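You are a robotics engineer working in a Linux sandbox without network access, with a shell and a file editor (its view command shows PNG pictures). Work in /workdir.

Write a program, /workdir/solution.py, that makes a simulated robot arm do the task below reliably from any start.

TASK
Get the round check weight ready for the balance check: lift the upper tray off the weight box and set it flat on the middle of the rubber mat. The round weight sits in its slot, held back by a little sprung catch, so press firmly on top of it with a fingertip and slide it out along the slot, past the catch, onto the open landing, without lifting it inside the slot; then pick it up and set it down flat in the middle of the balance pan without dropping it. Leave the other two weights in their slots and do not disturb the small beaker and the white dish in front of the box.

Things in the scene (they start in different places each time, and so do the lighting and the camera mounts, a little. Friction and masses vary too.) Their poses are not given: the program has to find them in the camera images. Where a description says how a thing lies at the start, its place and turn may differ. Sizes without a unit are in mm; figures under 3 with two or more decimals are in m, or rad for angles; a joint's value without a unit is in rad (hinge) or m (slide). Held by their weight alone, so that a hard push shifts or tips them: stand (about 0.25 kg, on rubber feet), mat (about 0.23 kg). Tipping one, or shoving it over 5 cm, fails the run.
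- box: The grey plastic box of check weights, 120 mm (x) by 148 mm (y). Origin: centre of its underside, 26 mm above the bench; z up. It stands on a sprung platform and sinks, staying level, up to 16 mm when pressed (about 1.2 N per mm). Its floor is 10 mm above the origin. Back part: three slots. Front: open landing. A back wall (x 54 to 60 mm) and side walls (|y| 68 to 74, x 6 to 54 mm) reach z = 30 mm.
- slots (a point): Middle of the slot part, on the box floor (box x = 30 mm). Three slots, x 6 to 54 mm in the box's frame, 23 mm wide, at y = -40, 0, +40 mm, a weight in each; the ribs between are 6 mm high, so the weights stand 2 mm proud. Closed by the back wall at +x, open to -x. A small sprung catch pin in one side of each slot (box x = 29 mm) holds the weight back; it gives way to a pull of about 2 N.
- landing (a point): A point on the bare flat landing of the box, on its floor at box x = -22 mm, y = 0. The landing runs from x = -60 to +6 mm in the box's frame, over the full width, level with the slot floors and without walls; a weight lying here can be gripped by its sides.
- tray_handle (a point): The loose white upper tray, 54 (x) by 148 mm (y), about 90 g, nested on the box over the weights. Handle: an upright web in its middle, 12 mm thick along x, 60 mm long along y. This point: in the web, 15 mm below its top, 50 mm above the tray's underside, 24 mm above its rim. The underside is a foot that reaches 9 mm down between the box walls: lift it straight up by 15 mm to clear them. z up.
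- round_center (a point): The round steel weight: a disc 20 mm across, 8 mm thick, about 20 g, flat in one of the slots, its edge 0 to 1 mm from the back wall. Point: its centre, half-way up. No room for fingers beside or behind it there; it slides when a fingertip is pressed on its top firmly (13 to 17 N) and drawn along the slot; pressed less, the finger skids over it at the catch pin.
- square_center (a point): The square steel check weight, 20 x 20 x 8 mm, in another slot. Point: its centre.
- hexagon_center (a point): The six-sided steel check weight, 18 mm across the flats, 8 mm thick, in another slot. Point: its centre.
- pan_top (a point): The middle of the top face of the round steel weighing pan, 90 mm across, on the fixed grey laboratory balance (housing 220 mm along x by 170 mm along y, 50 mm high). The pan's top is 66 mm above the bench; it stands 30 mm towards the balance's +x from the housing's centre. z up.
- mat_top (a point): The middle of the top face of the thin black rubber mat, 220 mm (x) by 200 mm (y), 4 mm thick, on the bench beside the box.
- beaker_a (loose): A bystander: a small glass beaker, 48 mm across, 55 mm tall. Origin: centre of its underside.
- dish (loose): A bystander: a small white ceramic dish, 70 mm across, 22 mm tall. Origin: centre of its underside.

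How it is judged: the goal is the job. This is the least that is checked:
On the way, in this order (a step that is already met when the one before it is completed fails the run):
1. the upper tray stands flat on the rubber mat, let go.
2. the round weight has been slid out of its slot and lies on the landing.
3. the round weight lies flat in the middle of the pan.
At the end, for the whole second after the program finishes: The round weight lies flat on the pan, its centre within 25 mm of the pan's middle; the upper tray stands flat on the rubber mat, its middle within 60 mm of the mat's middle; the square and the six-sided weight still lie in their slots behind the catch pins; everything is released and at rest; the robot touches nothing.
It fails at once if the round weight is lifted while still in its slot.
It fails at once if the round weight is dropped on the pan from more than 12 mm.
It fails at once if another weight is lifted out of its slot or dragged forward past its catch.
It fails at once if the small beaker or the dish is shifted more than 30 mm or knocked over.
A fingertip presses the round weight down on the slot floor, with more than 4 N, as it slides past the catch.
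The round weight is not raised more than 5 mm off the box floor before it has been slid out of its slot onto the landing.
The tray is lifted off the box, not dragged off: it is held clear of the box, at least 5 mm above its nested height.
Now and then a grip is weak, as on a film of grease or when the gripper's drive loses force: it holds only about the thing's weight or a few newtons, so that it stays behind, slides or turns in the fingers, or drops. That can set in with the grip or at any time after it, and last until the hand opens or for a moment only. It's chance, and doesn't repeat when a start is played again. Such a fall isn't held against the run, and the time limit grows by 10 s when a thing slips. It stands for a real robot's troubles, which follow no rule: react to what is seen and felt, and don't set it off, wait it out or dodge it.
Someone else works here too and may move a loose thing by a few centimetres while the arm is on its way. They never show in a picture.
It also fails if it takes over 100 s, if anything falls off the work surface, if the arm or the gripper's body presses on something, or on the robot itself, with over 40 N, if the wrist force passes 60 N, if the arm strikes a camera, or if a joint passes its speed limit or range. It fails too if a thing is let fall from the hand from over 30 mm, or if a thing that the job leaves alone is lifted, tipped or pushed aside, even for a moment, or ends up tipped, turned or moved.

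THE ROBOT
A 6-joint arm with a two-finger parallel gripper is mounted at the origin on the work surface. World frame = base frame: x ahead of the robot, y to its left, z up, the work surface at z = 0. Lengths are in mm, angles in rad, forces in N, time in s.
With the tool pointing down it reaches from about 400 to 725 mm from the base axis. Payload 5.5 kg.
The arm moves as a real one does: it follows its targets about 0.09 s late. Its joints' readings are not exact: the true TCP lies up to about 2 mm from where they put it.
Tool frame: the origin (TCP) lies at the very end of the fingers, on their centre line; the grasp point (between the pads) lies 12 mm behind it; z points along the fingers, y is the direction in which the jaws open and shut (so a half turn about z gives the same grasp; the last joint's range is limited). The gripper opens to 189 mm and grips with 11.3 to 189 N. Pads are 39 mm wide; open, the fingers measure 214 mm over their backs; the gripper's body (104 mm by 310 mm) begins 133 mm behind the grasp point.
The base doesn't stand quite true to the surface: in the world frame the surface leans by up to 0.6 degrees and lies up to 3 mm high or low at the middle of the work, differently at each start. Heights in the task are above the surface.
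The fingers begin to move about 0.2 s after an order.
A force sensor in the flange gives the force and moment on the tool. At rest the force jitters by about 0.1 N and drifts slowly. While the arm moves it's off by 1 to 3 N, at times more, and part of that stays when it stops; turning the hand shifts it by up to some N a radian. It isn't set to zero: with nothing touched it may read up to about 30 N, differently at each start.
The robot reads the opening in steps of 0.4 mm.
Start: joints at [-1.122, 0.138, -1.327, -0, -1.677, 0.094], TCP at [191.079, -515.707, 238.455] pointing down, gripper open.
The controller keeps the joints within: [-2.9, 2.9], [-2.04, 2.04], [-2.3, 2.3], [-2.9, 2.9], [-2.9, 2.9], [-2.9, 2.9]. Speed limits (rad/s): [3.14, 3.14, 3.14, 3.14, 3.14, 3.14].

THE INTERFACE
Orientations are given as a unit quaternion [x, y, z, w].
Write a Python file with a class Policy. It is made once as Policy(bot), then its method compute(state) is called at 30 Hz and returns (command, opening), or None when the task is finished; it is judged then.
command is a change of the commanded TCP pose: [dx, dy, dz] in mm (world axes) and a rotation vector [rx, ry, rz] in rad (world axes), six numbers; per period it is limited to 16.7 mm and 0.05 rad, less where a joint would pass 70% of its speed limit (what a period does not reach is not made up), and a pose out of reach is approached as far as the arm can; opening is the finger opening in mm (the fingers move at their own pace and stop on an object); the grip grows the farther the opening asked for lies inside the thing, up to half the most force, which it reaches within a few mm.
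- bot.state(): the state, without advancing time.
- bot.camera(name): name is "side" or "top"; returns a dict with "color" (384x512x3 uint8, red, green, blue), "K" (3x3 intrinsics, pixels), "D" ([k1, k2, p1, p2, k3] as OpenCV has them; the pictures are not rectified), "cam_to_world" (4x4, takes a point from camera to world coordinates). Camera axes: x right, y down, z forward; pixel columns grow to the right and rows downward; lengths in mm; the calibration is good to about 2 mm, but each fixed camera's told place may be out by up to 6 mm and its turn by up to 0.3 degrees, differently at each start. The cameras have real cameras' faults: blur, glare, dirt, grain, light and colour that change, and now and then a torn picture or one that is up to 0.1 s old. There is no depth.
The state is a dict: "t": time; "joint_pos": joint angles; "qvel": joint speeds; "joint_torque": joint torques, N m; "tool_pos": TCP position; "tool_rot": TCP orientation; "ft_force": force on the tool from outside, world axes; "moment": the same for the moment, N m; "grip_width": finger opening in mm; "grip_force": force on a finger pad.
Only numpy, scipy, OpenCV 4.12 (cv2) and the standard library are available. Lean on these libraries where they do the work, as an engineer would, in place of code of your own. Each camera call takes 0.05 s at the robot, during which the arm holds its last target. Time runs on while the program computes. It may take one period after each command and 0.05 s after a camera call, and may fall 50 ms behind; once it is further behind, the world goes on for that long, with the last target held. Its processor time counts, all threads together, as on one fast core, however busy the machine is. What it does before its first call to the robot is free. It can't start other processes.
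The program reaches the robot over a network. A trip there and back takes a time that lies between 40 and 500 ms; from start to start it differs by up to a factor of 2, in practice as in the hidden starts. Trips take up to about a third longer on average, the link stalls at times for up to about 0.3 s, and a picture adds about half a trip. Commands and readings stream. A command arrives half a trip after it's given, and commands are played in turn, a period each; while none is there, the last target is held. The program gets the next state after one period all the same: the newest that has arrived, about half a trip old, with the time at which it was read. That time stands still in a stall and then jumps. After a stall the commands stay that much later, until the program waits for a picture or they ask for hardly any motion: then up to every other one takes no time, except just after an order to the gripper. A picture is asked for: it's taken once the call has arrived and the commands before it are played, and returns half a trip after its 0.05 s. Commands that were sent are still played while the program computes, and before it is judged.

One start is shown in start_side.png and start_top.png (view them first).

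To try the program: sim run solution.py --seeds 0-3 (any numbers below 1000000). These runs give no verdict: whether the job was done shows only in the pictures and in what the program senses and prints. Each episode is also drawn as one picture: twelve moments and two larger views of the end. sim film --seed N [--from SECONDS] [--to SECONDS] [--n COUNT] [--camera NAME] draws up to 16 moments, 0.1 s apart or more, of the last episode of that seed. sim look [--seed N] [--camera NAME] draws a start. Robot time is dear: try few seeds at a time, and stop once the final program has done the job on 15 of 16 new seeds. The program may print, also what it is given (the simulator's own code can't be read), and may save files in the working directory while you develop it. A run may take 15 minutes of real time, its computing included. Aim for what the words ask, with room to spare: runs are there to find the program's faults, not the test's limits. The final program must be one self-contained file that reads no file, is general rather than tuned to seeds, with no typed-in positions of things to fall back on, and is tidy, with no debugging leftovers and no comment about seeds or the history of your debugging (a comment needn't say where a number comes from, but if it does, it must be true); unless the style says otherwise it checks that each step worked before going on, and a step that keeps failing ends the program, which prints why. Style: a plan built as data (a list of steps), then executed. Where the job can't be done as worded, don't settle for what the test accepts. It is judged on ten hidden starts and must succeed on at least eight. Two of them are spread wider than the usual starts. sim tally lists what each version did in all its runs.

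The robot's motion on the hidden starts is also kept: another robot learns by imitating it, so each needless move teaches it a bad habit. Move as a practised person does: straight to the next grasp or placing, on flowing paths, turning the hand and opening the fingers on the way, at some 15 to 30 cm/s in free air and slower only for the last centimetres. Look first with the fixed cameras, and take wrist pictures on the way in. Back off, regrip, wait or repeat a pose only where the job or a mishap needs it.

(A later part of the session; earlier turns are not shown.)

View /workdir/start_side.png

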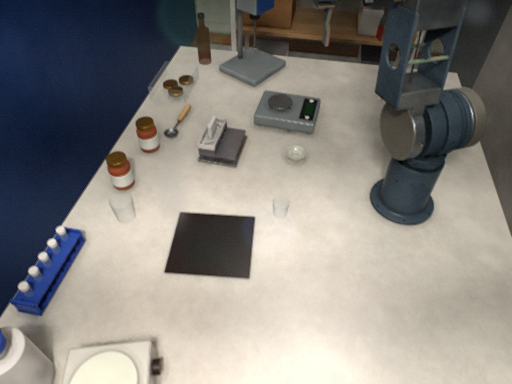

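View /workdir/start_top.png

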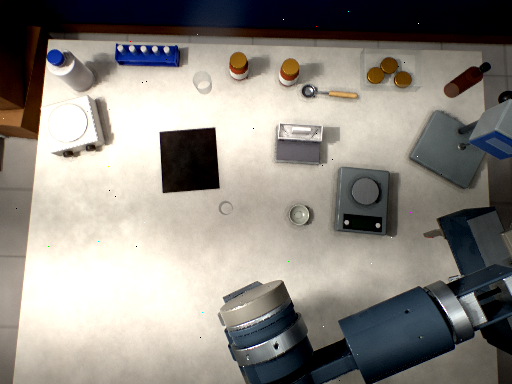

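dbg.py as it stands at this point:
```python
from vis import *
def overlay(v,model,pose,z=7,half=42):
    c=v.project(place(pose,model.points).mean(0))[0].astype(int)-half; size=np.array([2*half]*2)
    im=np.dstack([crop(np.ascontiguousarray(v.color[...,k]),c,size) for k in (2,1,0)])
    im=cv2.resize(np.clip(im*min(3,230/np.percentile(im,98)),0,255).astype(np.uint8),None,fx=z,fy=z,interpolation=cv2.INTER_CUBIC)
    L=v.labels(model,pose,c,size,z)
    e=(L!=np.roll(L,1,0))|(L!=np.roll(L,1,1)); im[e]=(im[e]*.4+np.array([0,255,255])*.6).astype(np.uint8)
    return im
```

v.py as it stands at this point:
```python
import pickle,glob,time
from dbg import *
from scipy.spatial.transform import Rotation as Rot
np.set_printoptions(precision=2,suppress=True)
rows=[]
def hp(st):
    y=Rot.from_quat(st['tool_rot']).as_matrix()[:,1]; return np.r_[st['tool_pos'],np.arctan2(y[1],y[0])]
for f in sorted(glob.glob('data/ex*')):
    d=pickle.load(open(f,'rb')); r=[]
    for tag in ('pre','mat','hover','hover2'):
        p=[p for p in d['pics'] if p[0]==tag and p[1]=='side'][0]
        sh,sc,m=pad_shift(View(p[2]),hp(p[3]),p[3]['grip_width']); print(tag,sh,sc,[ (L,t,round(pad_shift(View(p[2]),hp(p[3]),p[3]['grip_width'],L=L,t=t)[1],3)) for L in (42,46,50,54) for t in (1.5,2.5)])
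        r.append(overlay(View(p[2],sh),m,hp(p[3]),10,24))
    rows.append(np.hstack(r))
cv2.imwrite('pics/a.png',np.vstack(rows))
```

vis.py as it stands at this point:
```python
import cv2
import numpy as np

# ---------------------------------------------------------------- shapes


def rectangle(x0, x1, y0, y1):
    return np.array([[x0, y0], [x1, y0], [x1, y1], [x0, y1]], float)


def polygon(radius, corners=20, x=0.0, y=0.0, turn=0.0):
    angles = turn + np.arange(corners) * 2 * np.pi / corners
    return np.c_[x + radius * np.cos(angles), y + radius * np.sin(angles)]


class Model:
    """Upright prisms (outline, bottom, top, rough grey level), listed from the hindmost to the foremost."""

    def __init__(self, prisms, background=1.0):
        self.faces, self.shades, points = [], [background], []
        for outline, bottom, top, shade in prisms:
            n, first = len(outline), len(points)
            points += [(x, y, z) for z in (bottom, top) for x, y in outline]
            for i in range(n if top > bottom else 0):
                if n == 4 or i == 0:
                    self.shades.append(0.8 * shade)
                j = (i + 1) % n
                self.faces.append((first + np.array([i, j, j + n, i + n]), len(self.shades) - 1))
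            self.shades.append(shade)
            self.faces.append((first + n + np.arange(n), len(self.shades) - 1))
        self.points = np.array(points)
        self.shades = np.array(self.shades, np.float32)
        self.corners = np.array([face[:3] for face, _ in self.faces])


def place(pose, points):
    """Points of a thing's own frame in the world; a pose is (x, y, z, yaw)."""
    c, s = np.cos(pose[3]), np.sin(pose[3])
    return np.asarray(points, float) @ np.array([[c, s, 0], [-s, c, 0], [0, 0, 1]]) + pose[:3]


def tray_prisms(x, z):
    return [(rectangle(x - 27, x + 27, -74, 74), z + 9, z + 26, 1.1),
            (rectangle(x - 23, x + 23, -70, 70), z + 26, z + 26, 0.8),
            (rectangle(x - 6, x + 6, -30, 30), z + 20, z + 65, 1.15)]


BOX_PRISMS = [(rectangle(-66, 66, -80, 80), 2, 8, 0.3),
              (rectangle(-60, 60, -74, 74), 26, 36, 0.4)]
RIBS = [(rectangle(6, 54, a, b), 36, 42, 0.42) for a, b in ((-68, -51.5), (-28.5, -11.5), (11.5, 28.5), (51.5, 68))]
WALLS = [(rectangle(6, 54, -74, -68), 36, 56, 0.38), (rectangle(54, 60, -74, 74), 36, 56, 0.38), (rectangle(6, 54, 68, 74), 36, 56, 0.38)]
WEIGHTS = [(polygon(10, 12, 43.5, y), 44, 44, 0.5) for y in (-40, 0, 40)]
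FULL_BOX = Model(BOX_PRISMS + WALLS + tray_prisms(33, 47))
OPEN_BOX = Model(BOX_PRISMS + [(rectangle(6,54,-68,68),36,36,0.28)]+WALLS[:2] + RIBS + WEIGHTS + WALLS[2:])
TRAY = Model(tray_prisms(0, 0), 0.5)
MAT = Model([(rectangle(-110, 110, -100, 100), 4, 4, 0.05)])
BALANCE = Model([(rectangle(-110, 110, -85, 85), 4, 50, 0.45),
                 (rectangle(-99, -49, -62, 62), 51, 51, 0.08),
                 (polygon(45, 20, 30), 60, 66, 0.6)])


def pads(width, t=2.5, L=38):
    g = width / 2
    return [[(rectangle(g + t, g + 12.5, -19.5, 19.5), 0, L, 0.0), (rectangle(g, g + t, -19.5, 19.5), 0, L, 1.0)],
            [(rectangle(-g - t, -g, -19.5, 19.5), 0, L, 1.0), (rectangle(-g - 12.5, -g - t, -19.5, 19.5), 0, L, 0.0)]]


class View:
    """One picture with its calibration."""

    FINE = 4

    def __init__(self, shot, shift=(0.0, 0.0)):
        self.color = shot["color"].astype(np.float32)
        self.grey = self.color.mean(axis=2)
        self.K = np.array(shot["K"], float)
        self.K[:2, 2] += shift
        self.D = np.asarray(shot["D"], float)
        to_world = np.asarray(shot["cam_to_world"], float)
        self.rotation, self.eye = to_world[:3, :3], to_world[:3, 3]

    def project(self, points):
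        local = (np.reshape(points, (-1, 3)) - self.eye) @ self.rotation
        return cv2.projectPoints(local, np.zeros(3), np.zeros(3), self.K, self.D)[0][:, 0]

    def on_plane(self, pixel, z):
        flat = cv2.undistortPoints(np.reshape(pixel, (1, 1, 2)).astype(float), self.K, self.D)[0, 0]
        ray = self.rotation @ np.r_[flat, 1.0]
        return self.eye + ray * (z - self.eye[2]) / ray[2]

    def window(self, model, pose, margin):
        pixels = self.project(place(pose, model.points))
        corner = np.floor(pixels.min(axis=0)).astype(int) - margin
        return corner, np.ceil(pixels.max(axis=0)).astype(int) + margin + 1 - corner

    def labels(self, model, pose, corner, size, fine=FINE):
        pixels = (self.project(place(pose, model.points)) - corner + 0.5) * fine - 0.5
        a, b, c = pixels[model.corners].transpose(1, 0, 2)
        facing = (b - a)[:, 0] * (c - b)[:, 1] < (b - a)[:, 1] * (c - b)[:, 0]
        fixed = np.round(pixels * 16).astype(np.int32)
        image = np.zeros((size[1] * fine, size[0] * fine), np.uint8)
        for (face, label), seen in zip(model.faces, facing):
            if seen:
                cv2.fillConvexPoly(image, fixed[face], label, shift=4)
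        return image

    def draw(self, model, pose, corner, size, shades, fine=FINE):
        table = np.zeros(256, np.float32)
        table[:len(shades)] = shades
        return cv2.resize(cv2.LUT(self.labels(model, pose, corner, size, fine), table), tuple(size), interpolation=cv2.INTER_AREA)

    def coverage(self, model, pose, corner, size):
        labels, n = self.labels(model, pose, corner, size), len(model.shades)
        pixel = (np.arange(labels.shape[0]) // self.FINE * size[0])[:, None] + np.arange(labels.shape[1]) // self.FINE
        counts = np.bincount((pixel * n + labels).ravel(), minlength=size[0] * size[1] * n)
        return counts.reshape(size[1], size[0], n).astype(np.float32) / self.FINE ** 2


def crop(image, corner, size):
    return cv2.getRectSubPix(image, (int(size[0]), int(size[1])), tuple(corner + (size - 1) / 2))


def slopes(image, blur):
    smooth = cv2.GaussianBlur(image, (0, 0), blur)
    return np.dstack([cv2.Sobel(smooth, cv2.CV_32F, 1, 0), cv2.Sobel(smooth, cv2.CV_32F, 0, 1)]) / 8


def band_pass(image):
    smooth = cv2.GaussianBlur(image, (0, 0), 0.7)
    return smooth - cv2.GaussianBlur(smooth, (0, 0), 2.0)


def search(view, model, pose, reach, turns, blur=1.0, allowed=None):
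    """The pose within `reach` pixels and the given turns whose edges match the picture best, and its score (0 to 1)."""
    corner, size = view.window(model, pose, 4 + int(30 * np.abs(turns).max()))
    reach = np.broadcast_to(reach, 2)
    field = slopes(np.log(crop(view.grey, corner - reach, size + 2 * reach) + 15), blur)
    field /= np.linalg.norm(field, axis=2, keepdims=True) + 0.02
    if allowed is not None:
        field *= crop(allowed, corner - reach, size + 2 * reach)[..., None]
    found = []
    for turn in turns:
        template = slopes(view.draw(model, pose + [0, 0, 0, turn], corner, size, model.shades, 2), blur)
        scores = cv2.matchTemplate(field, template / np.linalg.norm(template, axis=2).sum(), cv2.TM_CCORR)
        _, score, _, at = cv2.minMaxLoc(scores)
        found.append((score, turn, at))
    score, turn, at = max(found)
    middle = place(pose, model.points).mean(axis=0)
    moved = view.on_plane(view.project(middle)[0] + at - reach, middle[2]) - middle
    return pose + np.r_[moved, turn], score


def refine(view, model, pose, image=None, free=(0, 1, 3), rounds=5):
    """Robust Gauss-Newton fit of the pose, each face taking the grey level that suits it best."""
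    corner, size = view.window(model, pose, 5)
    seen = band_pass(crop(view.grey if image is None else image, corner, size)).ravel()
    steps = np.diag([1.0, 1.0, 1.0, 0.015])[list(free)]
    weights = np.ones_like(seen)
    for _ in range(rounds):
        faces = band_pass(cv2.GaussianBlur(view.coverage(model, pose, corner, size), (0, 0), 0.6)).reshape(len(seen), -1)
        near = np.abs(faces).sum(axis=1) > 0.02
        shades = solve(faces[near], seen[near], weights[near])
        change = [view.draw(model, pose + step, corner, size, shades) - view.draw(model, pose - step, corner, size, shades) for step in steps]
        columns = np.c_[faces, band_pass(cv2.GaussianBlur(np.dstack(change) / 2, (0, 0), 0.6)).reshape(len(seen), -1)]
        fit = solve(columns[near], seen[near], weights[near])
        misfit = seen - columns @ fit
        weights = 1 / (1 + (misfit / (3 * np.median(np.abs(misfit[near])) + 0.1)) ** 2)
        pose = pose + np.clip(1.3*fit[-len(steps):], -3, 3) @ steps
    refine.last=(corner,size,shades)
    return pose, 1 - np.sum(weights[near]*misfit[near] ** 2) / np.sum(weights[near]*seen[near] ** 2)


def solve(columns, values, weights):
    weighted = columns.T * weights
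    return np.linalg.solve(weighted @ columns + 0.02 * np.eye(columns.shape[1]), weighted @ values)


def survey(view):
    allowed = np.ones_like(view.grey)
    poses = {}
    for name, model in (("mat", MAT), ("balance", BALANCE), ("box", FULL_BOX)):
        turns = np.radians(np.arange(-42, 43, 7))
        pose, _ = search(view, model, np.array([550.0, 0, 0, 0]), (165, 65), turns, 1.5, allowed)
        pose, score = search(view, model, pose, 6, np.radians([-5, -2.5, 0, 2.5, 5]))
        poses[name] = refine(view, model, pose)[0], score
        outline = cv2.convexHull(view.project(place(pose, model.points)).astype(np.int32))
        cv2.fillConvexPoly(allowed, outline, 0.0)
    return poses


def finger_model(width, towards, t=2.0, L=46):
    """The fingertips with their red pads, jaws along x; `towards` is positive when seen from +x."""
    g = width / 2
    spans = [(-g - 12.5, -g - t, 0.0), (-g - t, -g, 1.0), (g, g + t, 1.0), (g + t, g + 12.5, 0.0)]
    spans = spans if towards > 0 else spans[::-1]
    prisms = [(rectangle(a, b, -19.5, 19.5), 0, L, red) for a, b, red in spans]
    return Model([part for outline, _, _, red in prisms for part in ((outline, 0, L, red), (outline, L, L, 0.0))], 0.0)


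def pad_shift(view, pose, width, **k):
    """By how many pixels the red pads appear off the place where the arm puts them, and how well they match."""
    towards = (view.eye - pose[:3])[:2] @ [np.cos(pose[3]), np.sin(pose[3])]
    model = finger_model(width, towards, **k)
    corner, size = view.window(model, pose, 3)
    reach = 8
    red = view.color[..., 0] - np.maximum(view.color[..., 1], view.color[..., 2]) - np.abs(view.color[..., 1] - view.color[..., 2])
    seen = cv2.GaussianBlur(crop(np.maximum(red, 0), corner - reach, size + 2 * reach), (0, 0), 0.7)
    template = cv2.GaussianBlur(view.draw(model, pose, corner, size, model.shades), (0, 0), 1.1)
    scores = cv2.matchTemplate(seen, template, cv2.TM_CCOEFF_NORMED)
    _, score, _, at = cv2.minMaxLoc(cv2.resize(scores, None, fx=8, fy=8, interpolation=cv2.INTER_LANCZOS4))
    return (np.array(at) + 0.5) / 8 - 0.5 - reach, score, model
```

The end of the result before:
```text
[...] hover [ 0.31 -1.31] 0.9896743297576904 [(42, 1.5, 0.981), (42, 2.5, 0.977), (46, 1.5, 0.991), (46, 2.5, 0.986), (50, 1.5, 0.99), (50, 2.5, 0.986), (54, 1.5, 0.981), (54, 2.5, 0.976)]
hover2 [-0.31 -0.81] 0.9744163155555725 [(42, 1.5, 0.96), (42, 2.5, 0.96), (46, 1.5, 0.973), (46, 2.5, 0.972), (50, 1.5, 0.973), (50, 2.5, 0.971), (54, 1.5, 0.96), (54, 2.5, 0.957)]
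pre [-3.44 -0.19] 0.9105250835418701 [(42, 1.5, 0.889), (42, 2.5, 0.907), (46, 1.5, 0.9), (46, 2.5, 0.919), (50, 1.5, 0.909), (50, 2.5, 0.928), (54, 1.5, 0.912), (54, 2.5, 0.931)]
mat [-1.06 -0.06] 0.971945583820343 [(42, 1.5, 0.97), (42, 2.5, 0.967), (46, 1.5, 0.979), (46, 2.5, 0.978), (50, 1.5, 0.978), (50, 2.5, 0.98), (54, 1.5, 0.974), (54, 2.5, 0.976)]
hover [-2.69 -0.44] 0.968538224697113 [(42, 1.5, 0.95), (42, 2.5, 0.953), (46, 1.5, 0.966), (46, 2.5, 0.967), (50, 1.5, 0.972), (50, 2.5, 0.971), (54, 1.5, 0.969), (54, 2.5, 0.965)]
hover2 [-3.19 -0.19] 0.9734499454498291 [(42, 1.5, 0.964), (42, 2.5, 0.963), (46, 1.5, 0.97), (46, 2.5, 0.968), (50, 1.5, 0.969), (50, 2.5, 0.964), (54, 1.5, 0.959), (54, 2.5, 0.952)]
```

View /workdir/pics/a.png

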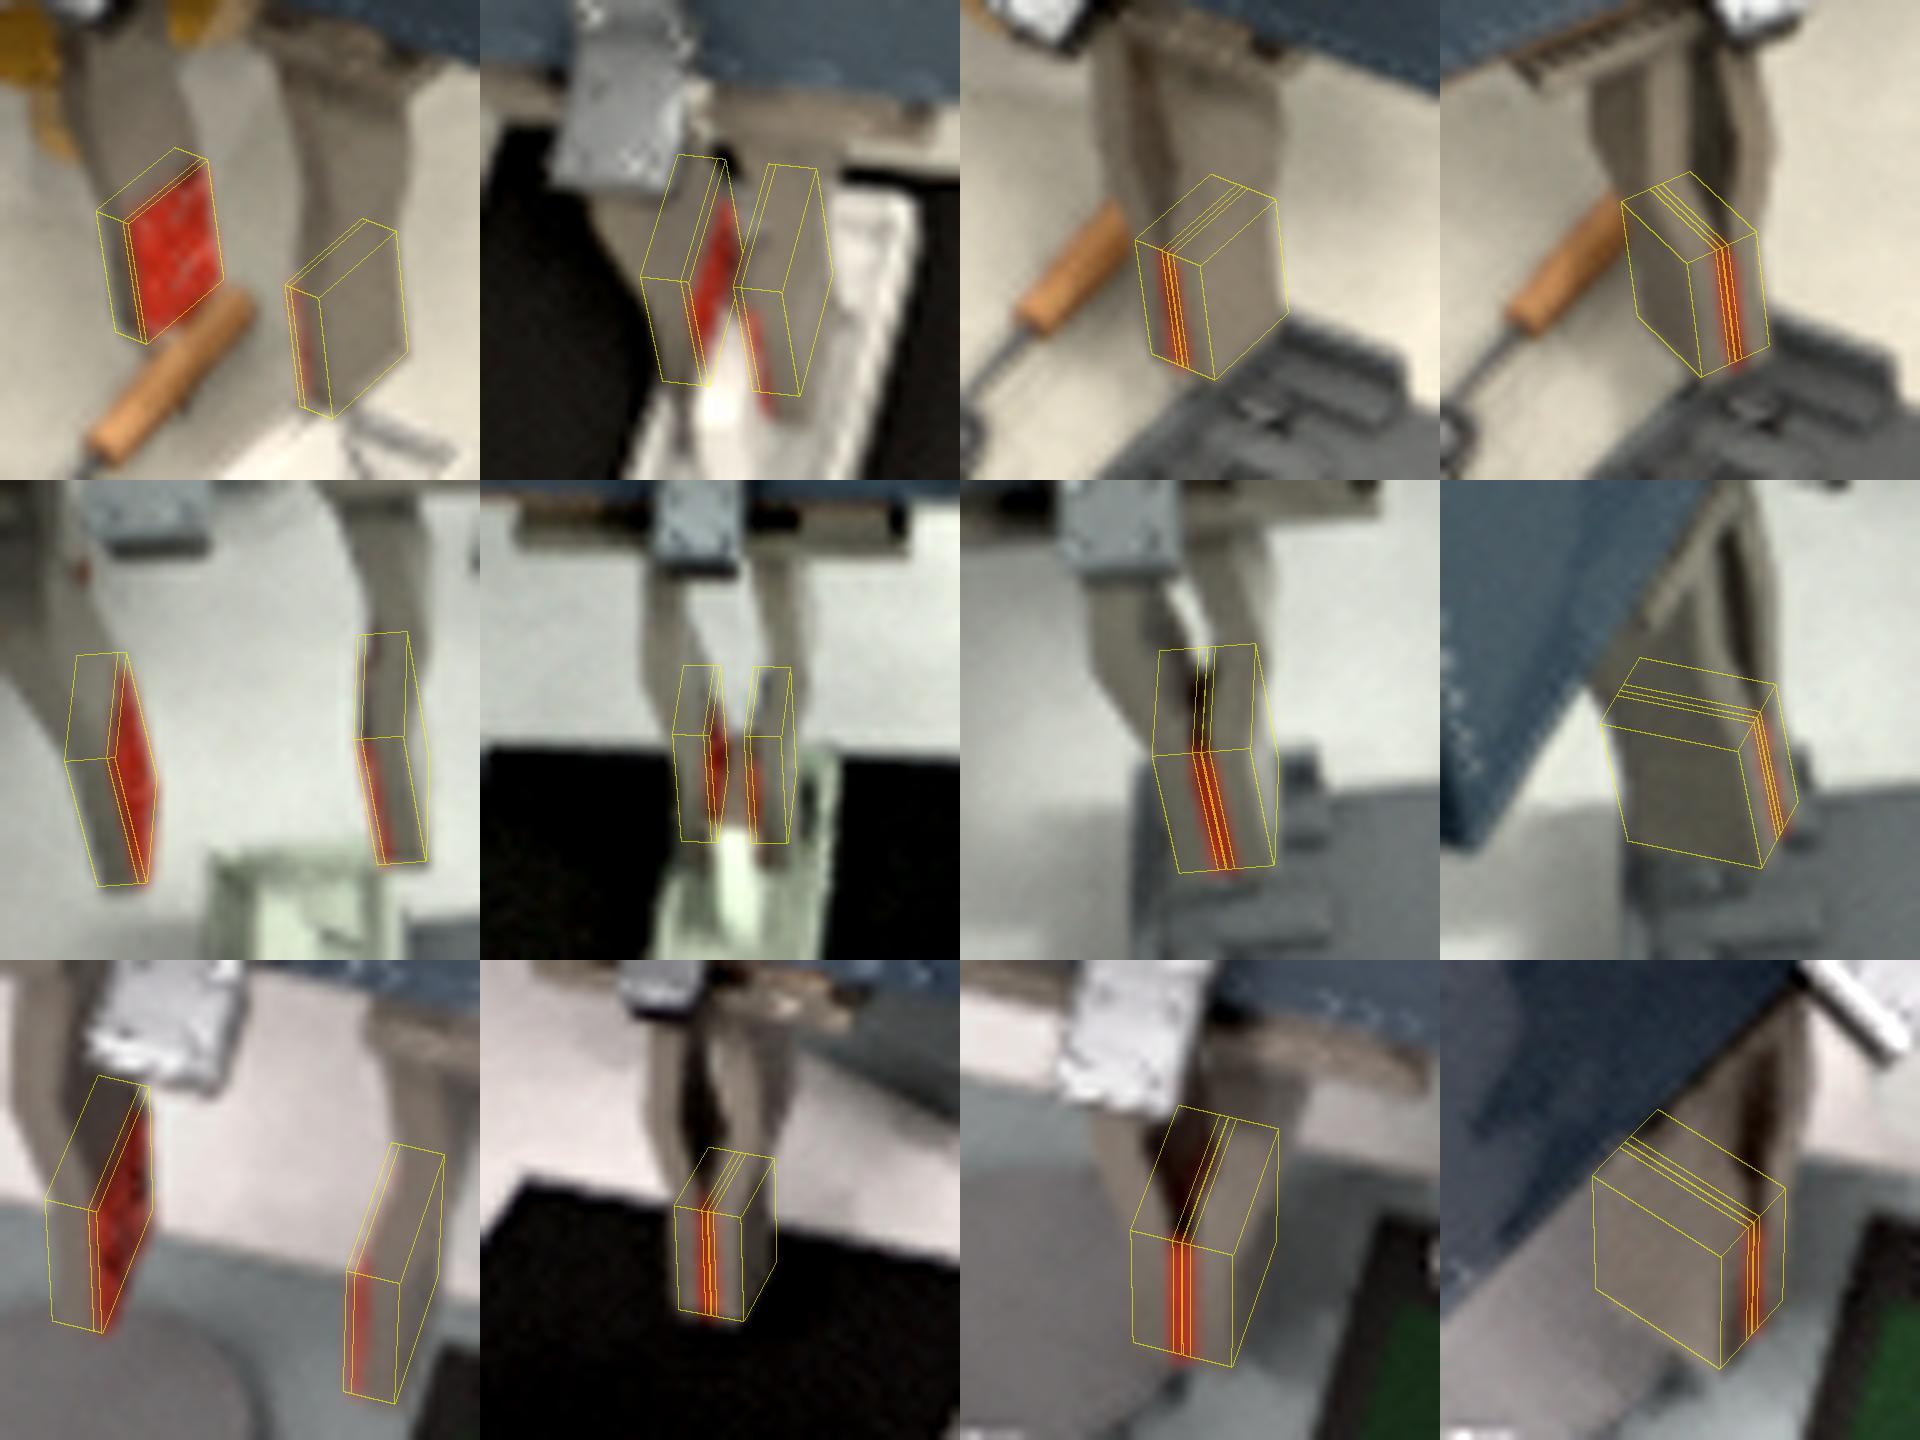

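```bash
cd /workdir; cat > v.py <<'E'
import pickle,glob
from dbg import *
d=pickle.load(open(sorted(glob.glob('data/ex*'))[2],'rb')); g=lambda t,c:View([p for p in d['pics'] if p[0]==t and p[1]==c][0][2])
a=g('start','top');b=g('start','side')
A=cv2.resize(a.color[40:200,372:512],None,fx=6,fy=6,interpolation=cv2.INTER_CUBIC);B=cv2.resize(b.color[0:160,190:330],None,fx=6,fy=6,interpolation=cv2.INTER_CUBIC)
for z,c in ((200,(255,0,0)),(300,(0,255,0)),(400,(255,255,0))):
  for y in (-500,-600,-700):
    for x in (500,600):
      for im,v,o in ((A,a,(372,40)),(B,b,(190,0))):
        q=tuple(((v.project([x,y,z])[0]-o+.5)*6).astype(int)); cv2.circle(im,q,3,c,-1); cv2.putText(im,'%d,%d,%d'%(x/100,y/100,z/100),q,0,.4,c) if 0 else None
out=np.clip(np.hstack([A,B])*1.3,0,255).astype(np.uint8).copy()
for z,c in ((200,(255,0,0)),(300,(0,255,0)),(400,(255,255,0))):
  for y in (-500,-600,-700):
    for x in (500,600):
      for k,v,o in ((0,a,(372,40)),(840,b,(190,0))):
        q=((v.project([x,y,z])[0]-o+.5)*6).astype(int)
        if q[0]<840: cv2.putText(out,'%d,%d,%d'%(x/100,y/100,z/100),(int(q[0]+k),int(q[1])),0,.45,c)
cv2.imwrite('pics/a.png',out[...,::-1])
E
python3 v.py
```

View /workdir/pics/a.png

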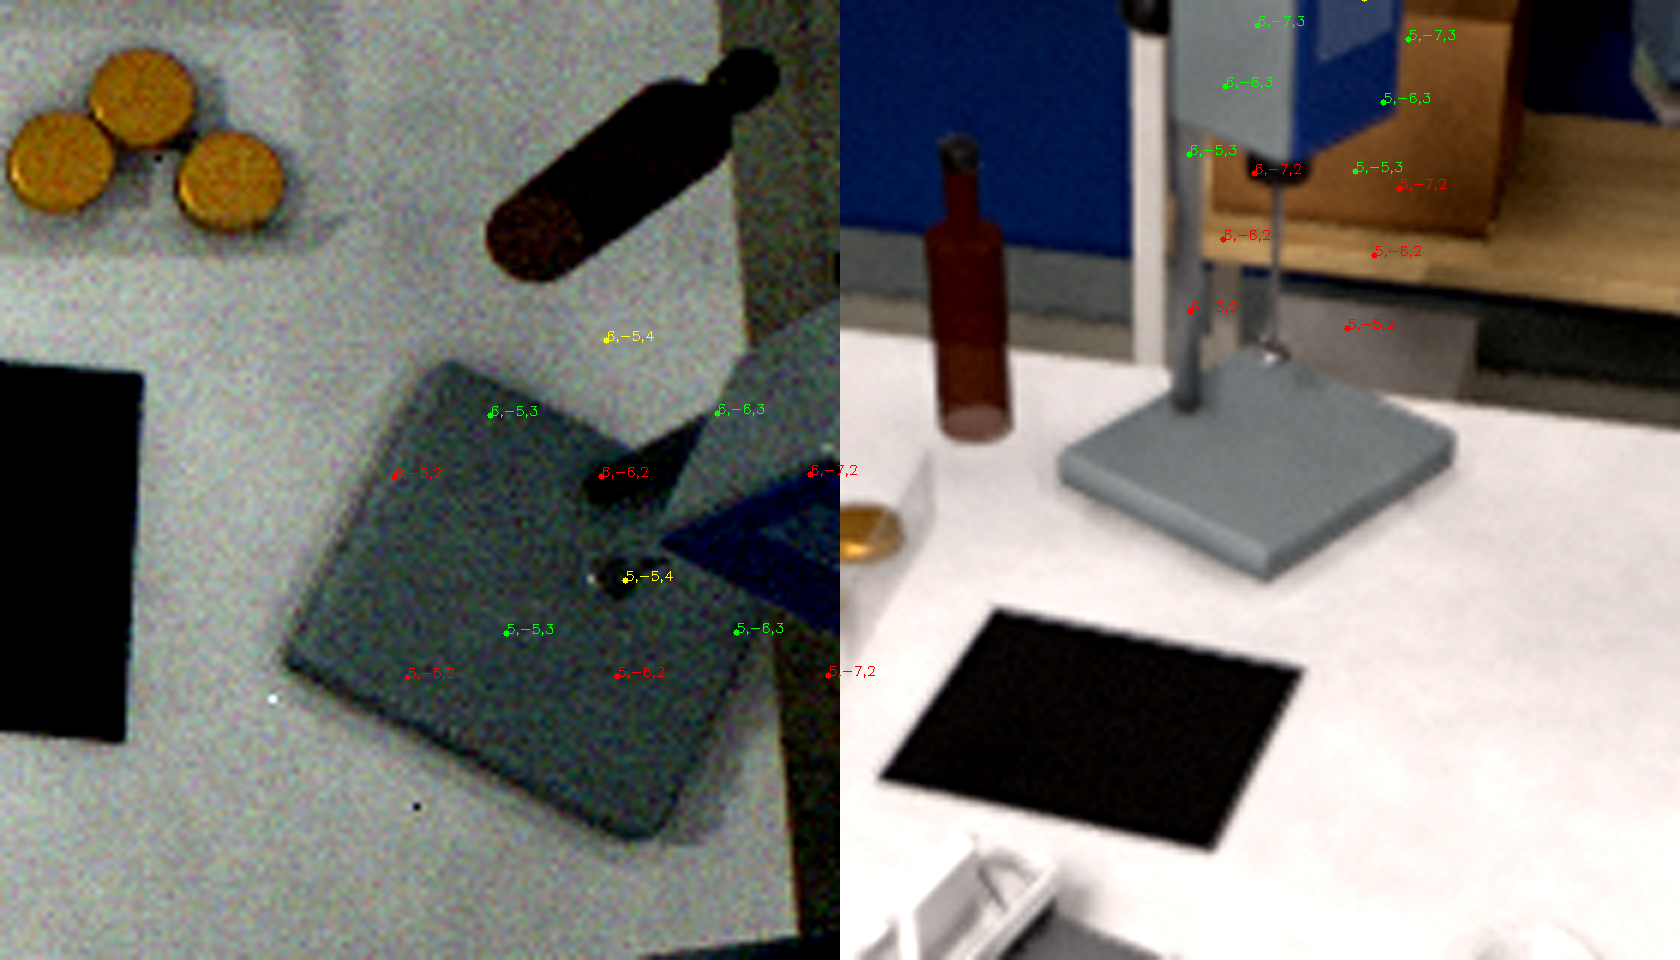

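```bash
cd /workdir; cat > solution.py <<'E'
"""Move the upper tray to the mat, slide the round check weight out of its slot and set it on the balance pan.

Things are found by fitting simple solid models to the pictures. The red finger pads tie the side camera to the
arm, and heights are felt. The job itself is the list PLAN at the end, which Policy executes.
Lengths are in mm. A pose is (x, y, z, yaw); the hand always points down and its yaw is the direction of its jaws.
"""
from collections import Counter, deque, namedtuple
from itertools import permutations

import cv2
import numpy as np
from scipy.ndimage import uniform_filter1d
from scipy.spatial.transform import Rotation

PERIOD = 1 / 30
MAX_TRIES = 4

# The things; heights are above the bench.
FLOOR_Z, WALL_Z, PAN_Z, MAT_Z = 36.0, 56.0, 66.0, 4.0
TRAY_X, TRAY_Z, HANDLE_TOP, HANDLE_WIDTH = 33.0, 47.0, 65.0, 12.0
SLOTS_Y = (-40.0, 0.0, 40.0)
WEIGHT_X, WEIGHT_WIDTH, WEIGHT_HEIGHT = 43.5, 20.0, 8.0
PAN_X = 30.0
BOX_SPRING = 1.2

# How they are handled.
TRAY_GRIP_Z = 38.0      # fingertips above the tray's underside
WEIGHT_GRIP_Z = 2.0     # fingertips above the weight's underside
PRESS_X = 37.5          # middle of the shut fingertips in the box's frame, clear of the back wall
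LANDING_X = -28.0       # where the weight is left, with room for a finger between it and the ribs
PRESS_FORCE = 15.0
FAST, NEAR, SLIDE = 280.0, 80.0, 45.0
ACCELERATION = 700.0


class Mishap(Exception):
    """A step did not work."""


# ---------------------------------------------------------------- solid models


def rectangle(x0, x1, y0, y1):
    return np.array([[x0, y0], [x1, y0], [x1, y1], [x0, y1]], float)


def polygon(radius, corners, x=0.0, y=0.0):
    angles = np.pi / 2 + np.arange(corners) * 2 * np.pi / corners
    return np.c_[x + radius * np.cos(angles), y + radius * np.sin(angles)]


def place(pose, points):
    """Points of a thing's own frame, in the world."""
    c, s = np.cos(pose[3]), np.sin(pose[3])
    return np.asarray(points, float) @ np.array([[c, s, 0], [-s, c, 0], [0, 0, 1]]) + pose[:3]


def pose_at(pose, x, y, z):
    return np.r_[place(pose, (x, y, z)), pose[3]]


def raised(pose, height):
    return pose + [0, 0, height, 0]


class Model:
    """Upright prisms (outline, bottom, top, rough grey level), listed from the hindmost to the foremost."""

    def __init__(self, prisms, background=1.0):
        self.faces, shades, points = [], [background], []
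        for outline, bottom, top, shade in prisms:
            n, first = len(outline), len(points)
            points += [(x, y, z) for z in (bottom, top) for x, y in outline]
            for i in range(n if top > bottom else 0):
                if n == 4 or i == 0:
                    shades.append(0.8 * shade)
                j = (i + 1) % n
                self.faces.append((first + np.array([i, j, j + n, i + n]), len(shades) - 1))
            shades.append(shade)
            self.faces.append((first + n + np.arange(n), len(shades) - 1))
        self.points = np.array(points)
        self.shades = np.array(shades, np.float32)
        self.corners = np.array([face[:3] for face, _ in self.faces])


def tray_prisms(x, z):
    return [(rectangle(x - 27, x + 27, -74, 74), z + 9, z + 26, 1.1),
            (rectangle(x - 23, x + 23, -70, 70), z + 26, z + 26, 0.8),
            (rectangle(x - 6, x + 6, -30, 30), z + 20, z + HANDLE_TOP, 1.15)]


def finger_model(width, seen_from_ahead):
    """The fingertips with the jaws along x; only the sides of the red pads are bright."""
    gap = width / 2
    spans = [(-gap - 12.5, -gap - 2.5, 0.0), (-gap - 2.5, -gap, 1.0), (gap, gap + 2.5, 1.0), (gap + 2.5, gap + 12.5, 0.0)]
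    prisms = []
    for x0, x1, red in spans if seen_from_ahead else spans[::-1]:
        outline = rectangle(x0, x1, -19.5, 19.5)
        prisms += [(outline, 0, 47, red), (outline, 47, 47, 0.0)]
    return Model(prisms, background=0.0)


STAND = [(rectangle(-65, 65, -79, 79), 2, 8, 0.3), (rectangle(-60, 60, -74, 74), 26, FLOOR_Z, 0.4)]
WALLS = [(outline, FLOOR_Z, WALL_Z, 0.38)
         for outline in (rectangle(6, 54, -74, -68), rectangle(54, 60, -74, 74), rectangle(6, 54, 68, 74))]
SLOTS = [(rectangle(6, 54, -68, 68), FLOOR_Z, FLOOR_Z, 0.28)] + [
    (rectangle(6, 54, y0, y1), FLOOR_Z, FLOOR_Z + 6, 0.42) for y0, y1 in ((-68, -51.5), (-28.5, -11.5), (11.5, 28.5), (51.5, 68))]
WEIGHT_TOP = FLOOR_Z + WEIGHT_HEIGHT
WEIGHTS = [(polygon(10, 12, WEIGHT_X, y), WEIGHT_TOP, WEIGHT_TOP, 0.5) for y in SLOTS_Y]

FULL_BOX = Model(STAND + WALLS + tray_prisms(TRAY_X, TRAY_Z))
OPEN_BOX = Model(STAND + WALLS[:2] + SLOTS + WEIGHTS + WALLS[2:])
TRAY = Model(tray_prisms(0, 0), background=0.5)
MAT = Model([(rectangle(-110, 110, -100, 100), MAT_Z, MAT_Z, 0.05)])
BALANCE = Model([(rectangle(-110, 110, -85, 85), 6, 48, 0.45), (rectangle(-99, -49, -65, 65), 51, 51, 0.08),
                 (polygon(45, 20, PAN_X), PAN_Z - 5, PAN_Z, 0.6)])


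# ---------------------------------------------------------------- vision


class View:
    """A picture with its calibration; `shift` corrects the calibration, in pixels."""

    def __init__(self, shot, shift=(0.0, 0.0)):
        self.color = shot["color"].astype(np.float32)
        self.grey = cv2.transform(self.color, np.full((1, 3), 1 / 3))
        self.K = np.array(shot["K"], float)
        self.K[:2, 2] += shift
        self.D = np.asarray(shot["D"], float)
        to_world = np.asarray(shot["cam_to_world"], float)
        self.rotation, self.eye = to_world[:3, :3], to_world[:3, 3]

    def project(self, points):
        local = (np.reshape(points, (-1, 3)) - self.eye) @ self.rotation
        return cv2.projectPoints(local, np.zeros(3), np.zeros(3), self.K, self.D)[0][:, 0]

    def on_plane(self, pixel, z):
        flat = cv2.undistortPoints(np.reshape(pixel, (1, 1, 2)).astype(float), self.K, self.D)[0, 0]
        ray = self.rotation @ np.r_[flat, 1.0]
        return self.eye + ray * (z - self.eye[2]) / ray[2]

    def window(self, model, pose, margin):
        """Corner and size of the part of the picture that holds the model."""
        pixels = self.project(place(pose, model.points))
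        corner = np.floor(pixels.min(axis=0)).astype(int) - margin
        return corner, np.ceil(pixels.max(axis=0)).astype(int) + margin + 1 - corner

    def labels(self, model, pose, corner, size, fine):
        """Which face is seen where, at `fine` times the picture's resolution."""
        pixels = (self.project(place(pose, model.points)) - corner + 0.5) * fine - 0.5
        a, b, c = pixels[model.corners].transpose(1, 0, 2)
        facing = (b - a)[:, 0] * (c - b)[:, 1] < (b - a)[:, 1] * (c - b)[:, 0]
        fixed = np.round(pixels * 16).astype(np.int32)
        image = np.zeros((size[1] * fine, size[0] * fine), np.uint8)
        for (face, label), seen in zip(model.faces, facing):
            if seen:
                cv2.fillConvexPoly(image, fixed[face], label, shift=4)
        return image

    def draw(self, model, pose, corner, size, shades, fine=4):
        table = np.zeros(256, np.float32)
        table[:len(shades)] = shades
        image = cv2.LUT(self.labels(model, pose, corner, size, fine), table)
        return cv2.resize(image, tuple(size), interpolation=cv2.INTER_AREA)

    def coverage(self, model, pose, corner, size, fine=4):
        """The share of each pixel that each face covers."""
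        labels, n = self.labels(model, pose, corner, size, fine), len(model.shades)
        pixel = (np.arange(labels.shape[0]) // fine * size[0])[:, None] + np.arange(labels.shape[1]) // fine
        counts = np.bincount((pixel * n + labels).ravel(), minlength=size[0] * size[1] * n)
        return counts.reshape(size[1], size[0], n).astype(np.float32) / fine ** 2


def crop(image, corner, size):
    return cv2.getRectSubPix(image, (int(size[0]), int(size[1])), tuple(corner + (size - 1) / 2))


def blur(image, sigma):
    return cv2.GaussianBlur(image, (0, 0), sigma)


def slopes(image, sigma):
    smooth = blur(image, sigma)
    return np.dstack([cv2.Sobel(smooth, cv2.CV_32F, 1, 0), cv2.Sobel(smooth, cv2.CV_32F, 0, 1)]) / 8


def band_pass(image, sigma):
    smooth = blur(image, sigma)
    return smooth - blur(smooth, 2.0)


def solve(columns, values, weights):
    weighted = columns.T * weights
    return np.linalg.solve(weighted @ columns + 0.02 * np.eye(columns.shape[1]), weighted @ values)


def search(view, model, pose, reach, turns, sigma=1.0, allowed=None):
    """The pose, within `reach` pixels and the given turns, whose edges match best; and its score from 0 to 1."""
    corner, size = view.window(model, pose, 4 + int(30 * np.abs(turns).max()))
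    reach = np.broadcast_to(reach, 2)
    field = slopes(np.log(crop(view.grey, corner - reach, size + 2 * reach) + 15), sigma)
    field /= np.linalg.norm(field, axis=2, keepdims=True) + 0.02
    if allowed is not None:
        field *= crop(allowed, corner - reach, size + 2 * reach)[..., None]
    found = []
    for turn in turns:
        template = slopes(view.draw(model, pose + [0, 0, 0, turn], corner, size, model.shades, 2), sigma)
        scores = cv2.matchTemplate(field, template / np.linalg.norm(template, axis=2).sum(), cv2.TM_CCORR)
        _, score, _, at = cv2.minMaxLoc(scores)
        found.append((score, turn, at))
    score, turn, at = max(found)
    middle = place(pose, model.points).mean(axis=0)
    moved = view.on_plane(view.project(middle)[0] + at - reach, middle[2]) - middle
    return pose + np.r_[moved, turn], score


def refine(view, model, pose, rounds=5):
    """Robust Gauss-Newton fit of x, y and yaw, each face taking the grey level that suits it best."""
    corner, size = view.window(model, pose, 5)
    seen = band_pass(crop(view.grey, corner, size), 0.7).ravel()
    steps = np.array([[1.0, 0, 0, 0], [0, 1.0, 0, 0], [0, 0, 0, 0.015]])
    weights = np.ones_like(seen)
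    for _ in range(rounds):
        faces = band_pass(view.coverage(model, pose, corner, size), 0.9).reshape(len(seen), -1)
        near = np.abs(faces).sum(axis=1) > 0.02
        shades = solve(faces[near], seen[near], weights[near])
        change = np.dstack([view.draw(model, pose + step, corner, size, shades)
                            - view.draw(model, pose - step, corner, size, shades) for step in steps]) / 2
        columns = np.c_[faces, band_pass(change, 0.9).reshape(len(seen), -1)]
        fit = solve(columns[near], seen[near], weights[near])
        misfit = seen - columns @ fit
        weights = 1 / (1 + (misfit / (3 * np.median(np.abs(misfit[near])) + 0.1)) ** 2)
        pose = pose + np.clip(1.3 * fit[-3:], -3, 3) @ steps
    return pose


def locate(view, model, guess, name, reach=22, least=0.4):
    """The pose of a thing that lies within a few centimetres of the guess."""
    pose, score = search(view, model, guess, reach, np.radians([-12, -8, -4, 0, 4, 8, 12]))
    if score < least:
        raise Mishap(f"the {name} is not to be seen (match {score:.2f})")
    return refine(view, model, pose)


def survey(view):
    """The poses of the mat, the balance and the box, searched for all over the arm's reach in the top view."""
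    allowed, poses = np.ones_like(view.grey), []
    middle_of_reach = np.array([560.0, 0, 0, 0])
    for name, model in (("mat", MAT), ("balance", BALANCE), ("box", FULL_BOX)):
        pose, _ = search(view, model, middle_of_reach, (155, 60), np.radians(np.arange(-42, 43, 7)), 1.5, allowed)
        poses.append(locate(view, model, pose, name, reach=6))
        cv2.fillConvexPoly(allowed, cv2.convexHull(view.project(place(poses[-1], model.points)).astype(np.int32)), 0.0)
    return poses


def pad_shift(view, hand, width):
    """By how many pixels the red pads appear off the place where the arm has them."""
    model = finger_model(width, (view.eye - hand[:3])[:2] @ [np.cos(hand[3]), np.sin(hand[3])] > 0)
    corner, size = view.window(model, hand, 3)
    reach, zoom = 8, 8
    red, green, blue = cv2.split(crop(view.color.astype(np.uint8), corner - reach, size + 2 * reach).astype(np.float32))
    redness = np.maximum(red - np.maximum(green, blue) - np.abs(green - blue), 0)
    template = blur(view.draw(model, hand, corner, size, model.shades), 1.1)
    scores = cv2.matchTemplate(blur(redness, 0.7), template, cv2.TM_CCOEFF_NORMED)
    _, score, _, at = cv2.minMaxLoc(cv2.resize(scores, None, fx=zoom, fy=zoom, interpolation=cv2.INTER_LANCZOS4))
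    if score < 0.6:
        raise Mishap(f"the finger pads are not to be seen (match {score:.2f})")
    return (np.array(at) + 0.5) / zoom - 0.5 - reach


#CLASSIFIER
def round_slot(view, box):
    xs, ys = np.meshgrid(np.arange(29, 56, .5), np.arange(-13, 13.1, .5))
    mass = []
    for y in SLOTS_Y:
        uv = view.project(place(box, np.c_[xs.ravel(), ys.ravel() + y, np.full(xs.size, 44.0)])).astype(np.float32)
        p = cv2.remap(view.grey, uv[:, :1], uv[:, 1:], cv2.INTER_CUBIC).reshape(xs.shape)
        r = np.hypot(xs - 43.5, ys)
        ring = (r > 7.5) & (r < 12.5) & (xs < 43)
        mass.append(p[ring].mean() / p[r < 6].mean())
    return int(np.argsort(mass)[1]), mass
#END


# ---------------------------------------------------------------- motion


def rounded_path(poses, radius):
    """Closely spaced poses along the given ones, with the corners rounded; a turn counts as 250 mm a radian."""
    scale = np.array([1, 1, 1, 250.0])
    points = np.array(poses) * scale
    u = np.linspace(0, 1, 40)[:, None]
    pieces = [points[:1]]
    for before, corner, after in zip(points, points[1:], points[2:]):
        a, b = (corner + (end - corner) * min(0.5, radius / (np.linalg.norm(end - corner) + 1e-6)) for end in (before, after))
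        pieces.append((1 - u) ** 2 * a + 2 * u * (1 - u) * corner + u ** 2 * b)
    points = np.vstack(pieces + [points[-1:]])
    length = np.r_[0, np.cumsum(np.linalg.norm(np.diff(points, axis=0), axis=1) + 1e-6)]
    even = np.linspace(0, length[-1], int(length[-1]) + 5)
    return np.column_stack([np.interp(even, length, column) for column in points.T]), even[1], scale


def trajectory(poses, speed, radius=40.0):
    """One pose a period, from rest to rest, within the speed and the acceleration allowed."""
    points, step, scale = rounded_path(poses, radius)
    bend = uniform_filter1d(np.linalg.norm(np.diff(points, 2, axis=0), axis=1), 5) / step ** 2
    limit = np.r_[0, np.minimum(speed ** 2, 1.5 * ACCELERATION / (bend + 1e-9)), 0]
    gain = 2 * ACCELERATION * step * np.arange(len(limit))
    limit = np.minimum.accumulate(limit - gain) + gain
    speeds = np.sqrt(np.maximum(np.minimum.accumulate((limit + gain)[::-1])[::-1] - gain, 0))
    times = np.r_[0, np.cumsum(2 * step / (speeds[:-1] + speeds[1:]))]
    ticks = np.arange(-1, times[-1] / PERIOD + 3) * PERIOD
    samples = np.column_stack([np.interp(ticks, times, column) for column in points.T])
    return uniform_filter1d(samples, 5, axis=0, mode="nearest") / scale


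class Arm:
    """The arm's moves, as generators that yield one command a period."""

    def __init__(self, state):
        self.forces = deque(maxlen=5)
        self.sense(state)
        self.target = self.pose.copy()
        self.opening = state["grip_width"]

    def sense(self, state):
        jaws = Rotation.from_quat(state["tool_rot"]).apply([0, 1, 0])
        yaw = (np.arctan2(jaws[1], jaws[0]) + np.pi / 2) % np.pi - np.pi / 2
        self.pose = np.r_[state["tool_pos"], yaw]
        self.width, self.squeeze = state["grip_width"], state["grip_force"]
        self.forces.append(np.asarray(state["ft_force"]))

    def force(self, periods=1):
        return np.mean(list(self.forces)[-periods:], axis=0)

    def aim(self, pose):
        change = pose - self.target
        self.target = np.array(pose)
        return np.r_[change[:3], 0, 0, change[3]], self.opening

    def wait(self, seconds, until=lambda: False):
        for _ in range(round(seconds / PERIOD)):
            if until():
                return True
            yield self.aim(self.target)
        return until()

    def move(self, *poses, speed=FAST, radius=40.0, watch=None):
        for pose in trajectory([self.target, *poses], speed, radius):
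            if watch:
                watch()
            yield self.aim(pose)

    def guard(self, limit):
        """A watch for a move that ends it when the hand meets something below."""
        free = self.force(5)[2]

        def watch():
            if self.force(2)[2] - free > limit:
                raise Mishap("the fingers came down on something")
        return watch

    def grip(self, width, name):
        """Shut the fingers gently on a thing of the given width."""
        while self.opening > width - 4:
            self.opening = max(self.opening - 70 * PERIOD, width - 4)
            yield self.aim(self.target)
        yield from self.wait(1.5, lambda: self.squeeze > 3 or self.width < width - 3)
        yield from self.wait(0.1)
        if self.squeeze < 1 or abs(self.width - width) > 2.5:
            raise Mishap(f"the fingers shut to {self.width:.1f} mm, not on the {name}")

    def holding(self, width, name):
        """A watch for a move that ends it when the thing leaves the fingers."""
        def watch():
            if self.width < width - 2.5:
                raise Mishap(f"the {name} slipped from the fingers")
        return watch

    def release(self, opening):
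        self.opening = opening
        yield from self.wait(0.2)

    def touch_down(self, lowest, watch, lead=1.2):
        """Sink until the load is felt to rest; the target never runs further than `lead` ahead of the hand."""
        yield from self.wait(1.5, lambda: abs(self.pose[2] - self.target[2]) < 1.5)
        free = self.force(5)[2]
        while self.force()[2] - free < 3.0:
            watch()
            if self.pose[2] < lowest:
                raise Mishap("nothing was felt below")
            step = np.clip(self.target[2] - (self.pose[2] - lead), 0, 8 * PERIOD)
            yield self.aim(raised(self.target, -step))
        yield self.aim(raised(self.target, self.pose[2] - self.target[2] - 0.3))


# ---------------------------------------------------------------- the job


class Job:
    """The steps of the plan, and what has been learnt about the scene."""

    def __init__(self, bot, arm):
        self.bot, self.arm = bot, arm
        self.shift = np.zeros(2)

    def picture(self, camera):
        shot = self.bot.camera(camera)
        self.arm.sense(self.bot.state())
        return shot

    def look_at_hand(self):
        """A side view whose calibration agrees with the arm at the place where the hand is."""
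        yield from self.arm.wait(0.17)
        shot = self.picture("side")
        self.shift = pad_shift(View(shot), self.arm.pose, self.arm.width)
        return View(shot, self.shift)

    def find_things(self):
        self.mat, self.balance, self.box = survey(View(self.picture("top")))
        self.box_from_top = self.box
        yield from ()

    def grip_tray(self):
        arm = self.arm
        arm.opening = 46
        above = pose_at(self.box, TRAY_X, 0, TRAY_Z + HANDLE_TOP + 18)
        yield from arm.move(above)
        view = yield from self.look_at_hand()
        self.box = locate(view, FULL_BOX, self.box, "box")
        grasp = pose_at(self.box, TRAY_X, 0, TRAY_Z + TRAY_GRIP_Z)
        yield from arm.move(raised(grasp, 35), grasp, speed=120, watch=arm.guard(8))
        yield from arm.grip(HANDLE_WIDTH, "tray's handle")

    def carry_tray(self):
        arm = self.arm
        held = arm.holding(HANDLE_WIDTH, "tray")
        height = TRAY_Z + TRAY_GRIP_Z + 45
        rest = MAT_Z + TRAY_GRIP_Z
        yield from arm.move(raised(arm.target, 45), pose_at(self.mat, 0, 0, height), pose_at(self.mat, 0, 0, rest + 30), watch=held)
        self.mat = locate(View(self.picture("side"), self.shift), MAT, self.mat, "mat", least=0.3)
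        yield from arm.move(pose_at(self.mat, 0, 0, rest + 15), pose_at(self.mat, 0, 0, rest + 4.5), speed=NEAR, watch=held)
        yield from arm.touch_down(rest - 10, held)
        self.note("tray down", arm.pose[2] - rest)
        yield from arm.release(40)

    def find_round_weight(self):
        shots = [self.picture("top") for _ in range(4)]
        view = View(dict(shots[0], color=np.mean([shot["color"] for shot in shots], axis=0)))
        box = locate(view, OPEN_BOX, self.box, "box")
        self.top_offset = self.box - box
        slot, margin = round_slot(view, box)
        self.note("slot", slot, margin, self.top_offset)
        self.slot_y = SLOTS_Y[slot]
        yield from ()

    def press_weight(self):
        arm = self.arm
        clear = raised(arm.target, 50)
        above = pose_at(self.box, PRESS_X, self.slot_y, WALL_Z + 16)

        def shut_when_clear():
            if arm.target[2] > clear[2] - 15:
                arm.opening = 0
        yield from arm.move(clear, raised(above, 22), above, watch=shut_when_clear)
        view = yield from self.look_at_hand()
        box = locate(view, OPEN_BOX, self.box, "box")
        self.note("box", self.box, box - self.box)
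        self.box = box
        yield from arm.wait(0.1)
        self.free = arm.force(4)
        yield from arm.move(pose_at(self.box, PRESS_X, self.slot_y, WALL_Z + 6), pose_at(self.box, PRESS_X, self.slot_y, WEIGHT_TOP - 5), speed=60)
        steady = 0
        while steady < 5:
            lack = PRESS_FORCE - (arm.force(2) - self.free)[2]
            step = np.clip(0.25 * (arm.pose[2] - lack / BOX_SPRING - arm.target[2]), -25 * PERIOD, 25 * PERIOD)
            steady = steady + 1 if abs(lack) < 1.2 else 0
            yield arm.aim(raised(arm.target, step))
        self.top = arm.pose[2] + (arm.force(4) - self.free)[2] / BOX_SPRING
        self.note("top", self.top - WEIGHT_TOP)
        if abs(self.top - WEIGHT_TOP) > 8:
            raise Mishap("the fingertip is not on the weight")

    def slide_weight(self):
        arm = self.arm
        yield from arm.move(pose_at(self.box, PRESS_X + LANDING_X - WEIGHT_X, self.slot_y, arm.target[2]), speed=SLIDE)

    def grip_weight(self):
        arm = self.arm
        grasp = pose_at(self.box, LANDING_X, self.slot_y, self.top - WEIGHT_HEIGHT + WEIGHT_GRIP_Z)
        off = np.r_[arm.target[:2], self.top + 3, arm.target[3]]
        yield from arm.move(off, speed=50)
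        arm.opening = 36
        yield from arm.move(raised(grasp, 11), speed=50)
        yield from arm.wait(1.5, lambda: arm.width > 30)
        self.picture("side")
        yield from arm.move(grasp, speed=50, watch=arm.guard(6))
        yield from arm.grip(WEIGHT_WIDTH, "weight")
        self.note("width", arm.width)

    def carry_weight(self):
        arm = self.arm
        held = arm.holding(WEIGHT_WIDTH, "weight")
        rest = pose_at(self.balance, PAN_X, 0, PAN_Z + WEIGHT_GRIP_Z + self.top - WEIGHT_TOP)
        rest[:2] += self.top_offset[:2]
        rest[3] = arm.target[3]
        yield from arm.move(np.r_[arm.target[:2], rest[2:] + [22, 0]], raised(rest, 22), raised(rest, 5), watch=held)
        yield from arm.touch_down(rest[2] - 10, held)
        self.note("weight down", arm.pose[2] - rest[2])
        yield from arm.release(40)
        yield from arm.wait(1.5, lambda: arm.width > 26)
        yield from arm.move(raised(arm.target, 60))
        yield from arm.wait(0.3)
        self.picture("side")

    def note(self, *words):
        print(*words)


Step = namedtuple("Step", "name action")
PLAN = [Step(f.__name__, f) for f in (Job.find_things, Job.grip_tray, Job.carry_tray, Job.find_round_weight, Job.press_weight,
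                                      Job.slide_weight, Job.grip_weight, Job.carry_weight)]


class Policy:
    def __init__(self, bot):
        self.bot = bot
        self.arm = self.commands = None

    def compute(self, state):
        if self.arm is None:
            self.arm = Arm(state)
            self.commands = self.execute(Job(self.bot, self.arm))
        self.arm.sense(state)
        return next(self.commands, None)

    def execute(self, job):
        for step in PLAN:
            try:
                yield from step.action(job)
            except Mishap as mishap:
                print(step.name, mishap)
                self.arm.opening += 20
                yield from self.arm.wait(.5)
                yield from self.arm.move(raised(self.arm.target, 60), pose_at(job.balance if 'tray' in step.name else job.mat,0,0,150))
                job.picture('top');job.picture('side')
                return
E
cat > devtail.py <<'E'

import pickle as _pk, time as _tm, traceback as _tb
np.set_printoptions(precision=2, suppress=True, linewidth=160)
_P=Policy
class _Bot:
    def __init__(s,b): s.b=b; s.pics=[]; s.tag=''
    def state(s): return s.b.state()
    def camera(s,n):
        im=s.b.camera(n)
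        names=[f.name for f in _tb.extract_stack()]
        tag=[x for x in names if x in Job.__dict__ and x not in('picture','look_at_hand')]
        s.pics.append((tag[-1] if tag else 'other',n,im,s.b.state())); return im
class Policy(_P):
    def __init__(s,bot):
        s._b=_Bot(bot); s._log=[]; super().__init__(s._b)
    def execute(s,job):
        s._job=job
        yield from super().execute(job)
    def compute(s,st):
        try: r=super().compute(st)
        except Exception: print(_tb.format_exc()); r=None
        s._log.append((st,s.arm.target[:3].copy(),s.arm.opening))
        if not hasattr(s,'_f'):
            s._f='/workdir/data/run_%.0f.pkl'%(s._b.pics[0][2]['cam_to_world'][:3,3]@[1e7,1e5,1e2]); print(s._f)
        if r is None or len(s._log)%150==0:
            _pk.dump({'log':s._log,'pics':s._b.pics,'job':{k:v for k,v in vars(s._job).items() if isinstance(v,(np.ndarray,float,int))}},open(s._f,'wb'))
        return r
E
cat > go.sh <<'E'
#!/bin/bash
cd /workdir; cat solution.py ${2:-/dev/null} devtail.py > dev.py; sim run dev.py --seeds $1 > last.txt; cat last.txt >> all.txt
python3 - <<'P'
import re,os
t=open('last.txt').read()
for s,f in re.findall(r'seed (\d+): (?:(?!\nseed ).)*?(/workdir/data/run_\d+.pkl)',t,re.S):
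    n=0
    while os.path.exists('data/s%03d_%d.pkl'%(int(s),n)): n+=1
    if os.path.exists(f): os.rename(f,'data/s%03d_%d.pkl'%(int(s),n))
print(re.sub(r' */workdir/data/run_\d+.pkl\n|  printed:\n|\(forces smoothed[^)]*\)','',t))
P
E
chmod +x go.sh; ./go.sh 0-2
```

```text
seed 0: stopped at 100.01 s: out of time (100.01 s, 0.47 s of it while the program computed)
  peaks : {'wrist_N': 14.06, 'joint_speed': 0.26}
    tray down 4.287569466405287
    slot 2 [np.float32(0.42806694), np.float32(0.6659733), np.float32(0.4677492)] [-0.2  0.9 -0.   0. ]
    box [638.2  -87.35  -0.    -0.35] [-0.73  5.24 -0.    0.01]
seed 1: stopped at 100.01 s: out of time (100.01 s, 0.34 s of it while the program computed)
  peaks : {'wrist_N': 13.39, 'joint_speed': 0.2}
    tray down 0.8476865797669575
    slot 2 [np.float32(0.6745127), np.float32(0.51167715), np.float32(0.5304789)] [ 0.37  1.54 -0.    0.  ]
    box [638.02 143.03   0.     0.31] [0.96 0.51 0.   0.  ]
seed 2: ran (24.93 s, 0.22 s of it while the program computed)
  peaks : {'wrist_N': 18.31, 'joint_speed': 0.26}; upsets: ['mat was moved 19 mm at 7.0 s']
    tray down 1.9678130066475816
    slot 0 [np.float32(0.5077739), np.float32(0.7161749), np.float32(0.2999741)] [-3.5   5.13 -0.   -0.03]
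    box [595.35 -37.28   0.    -0.32] [-0.56  2.51  0.    0.03]
    top 1.8552842265279352
    grip_weight the fingers shut to 16.6 mm, not on the weight
seed 0 drawn, picture: /workdir/pics/film_8_0.png
seed 1 drawn, picture: /workdir/pics/film_8_1.png
seed 2 drawn, picture: /workdir/pics/film_8_2.png
3 run
```

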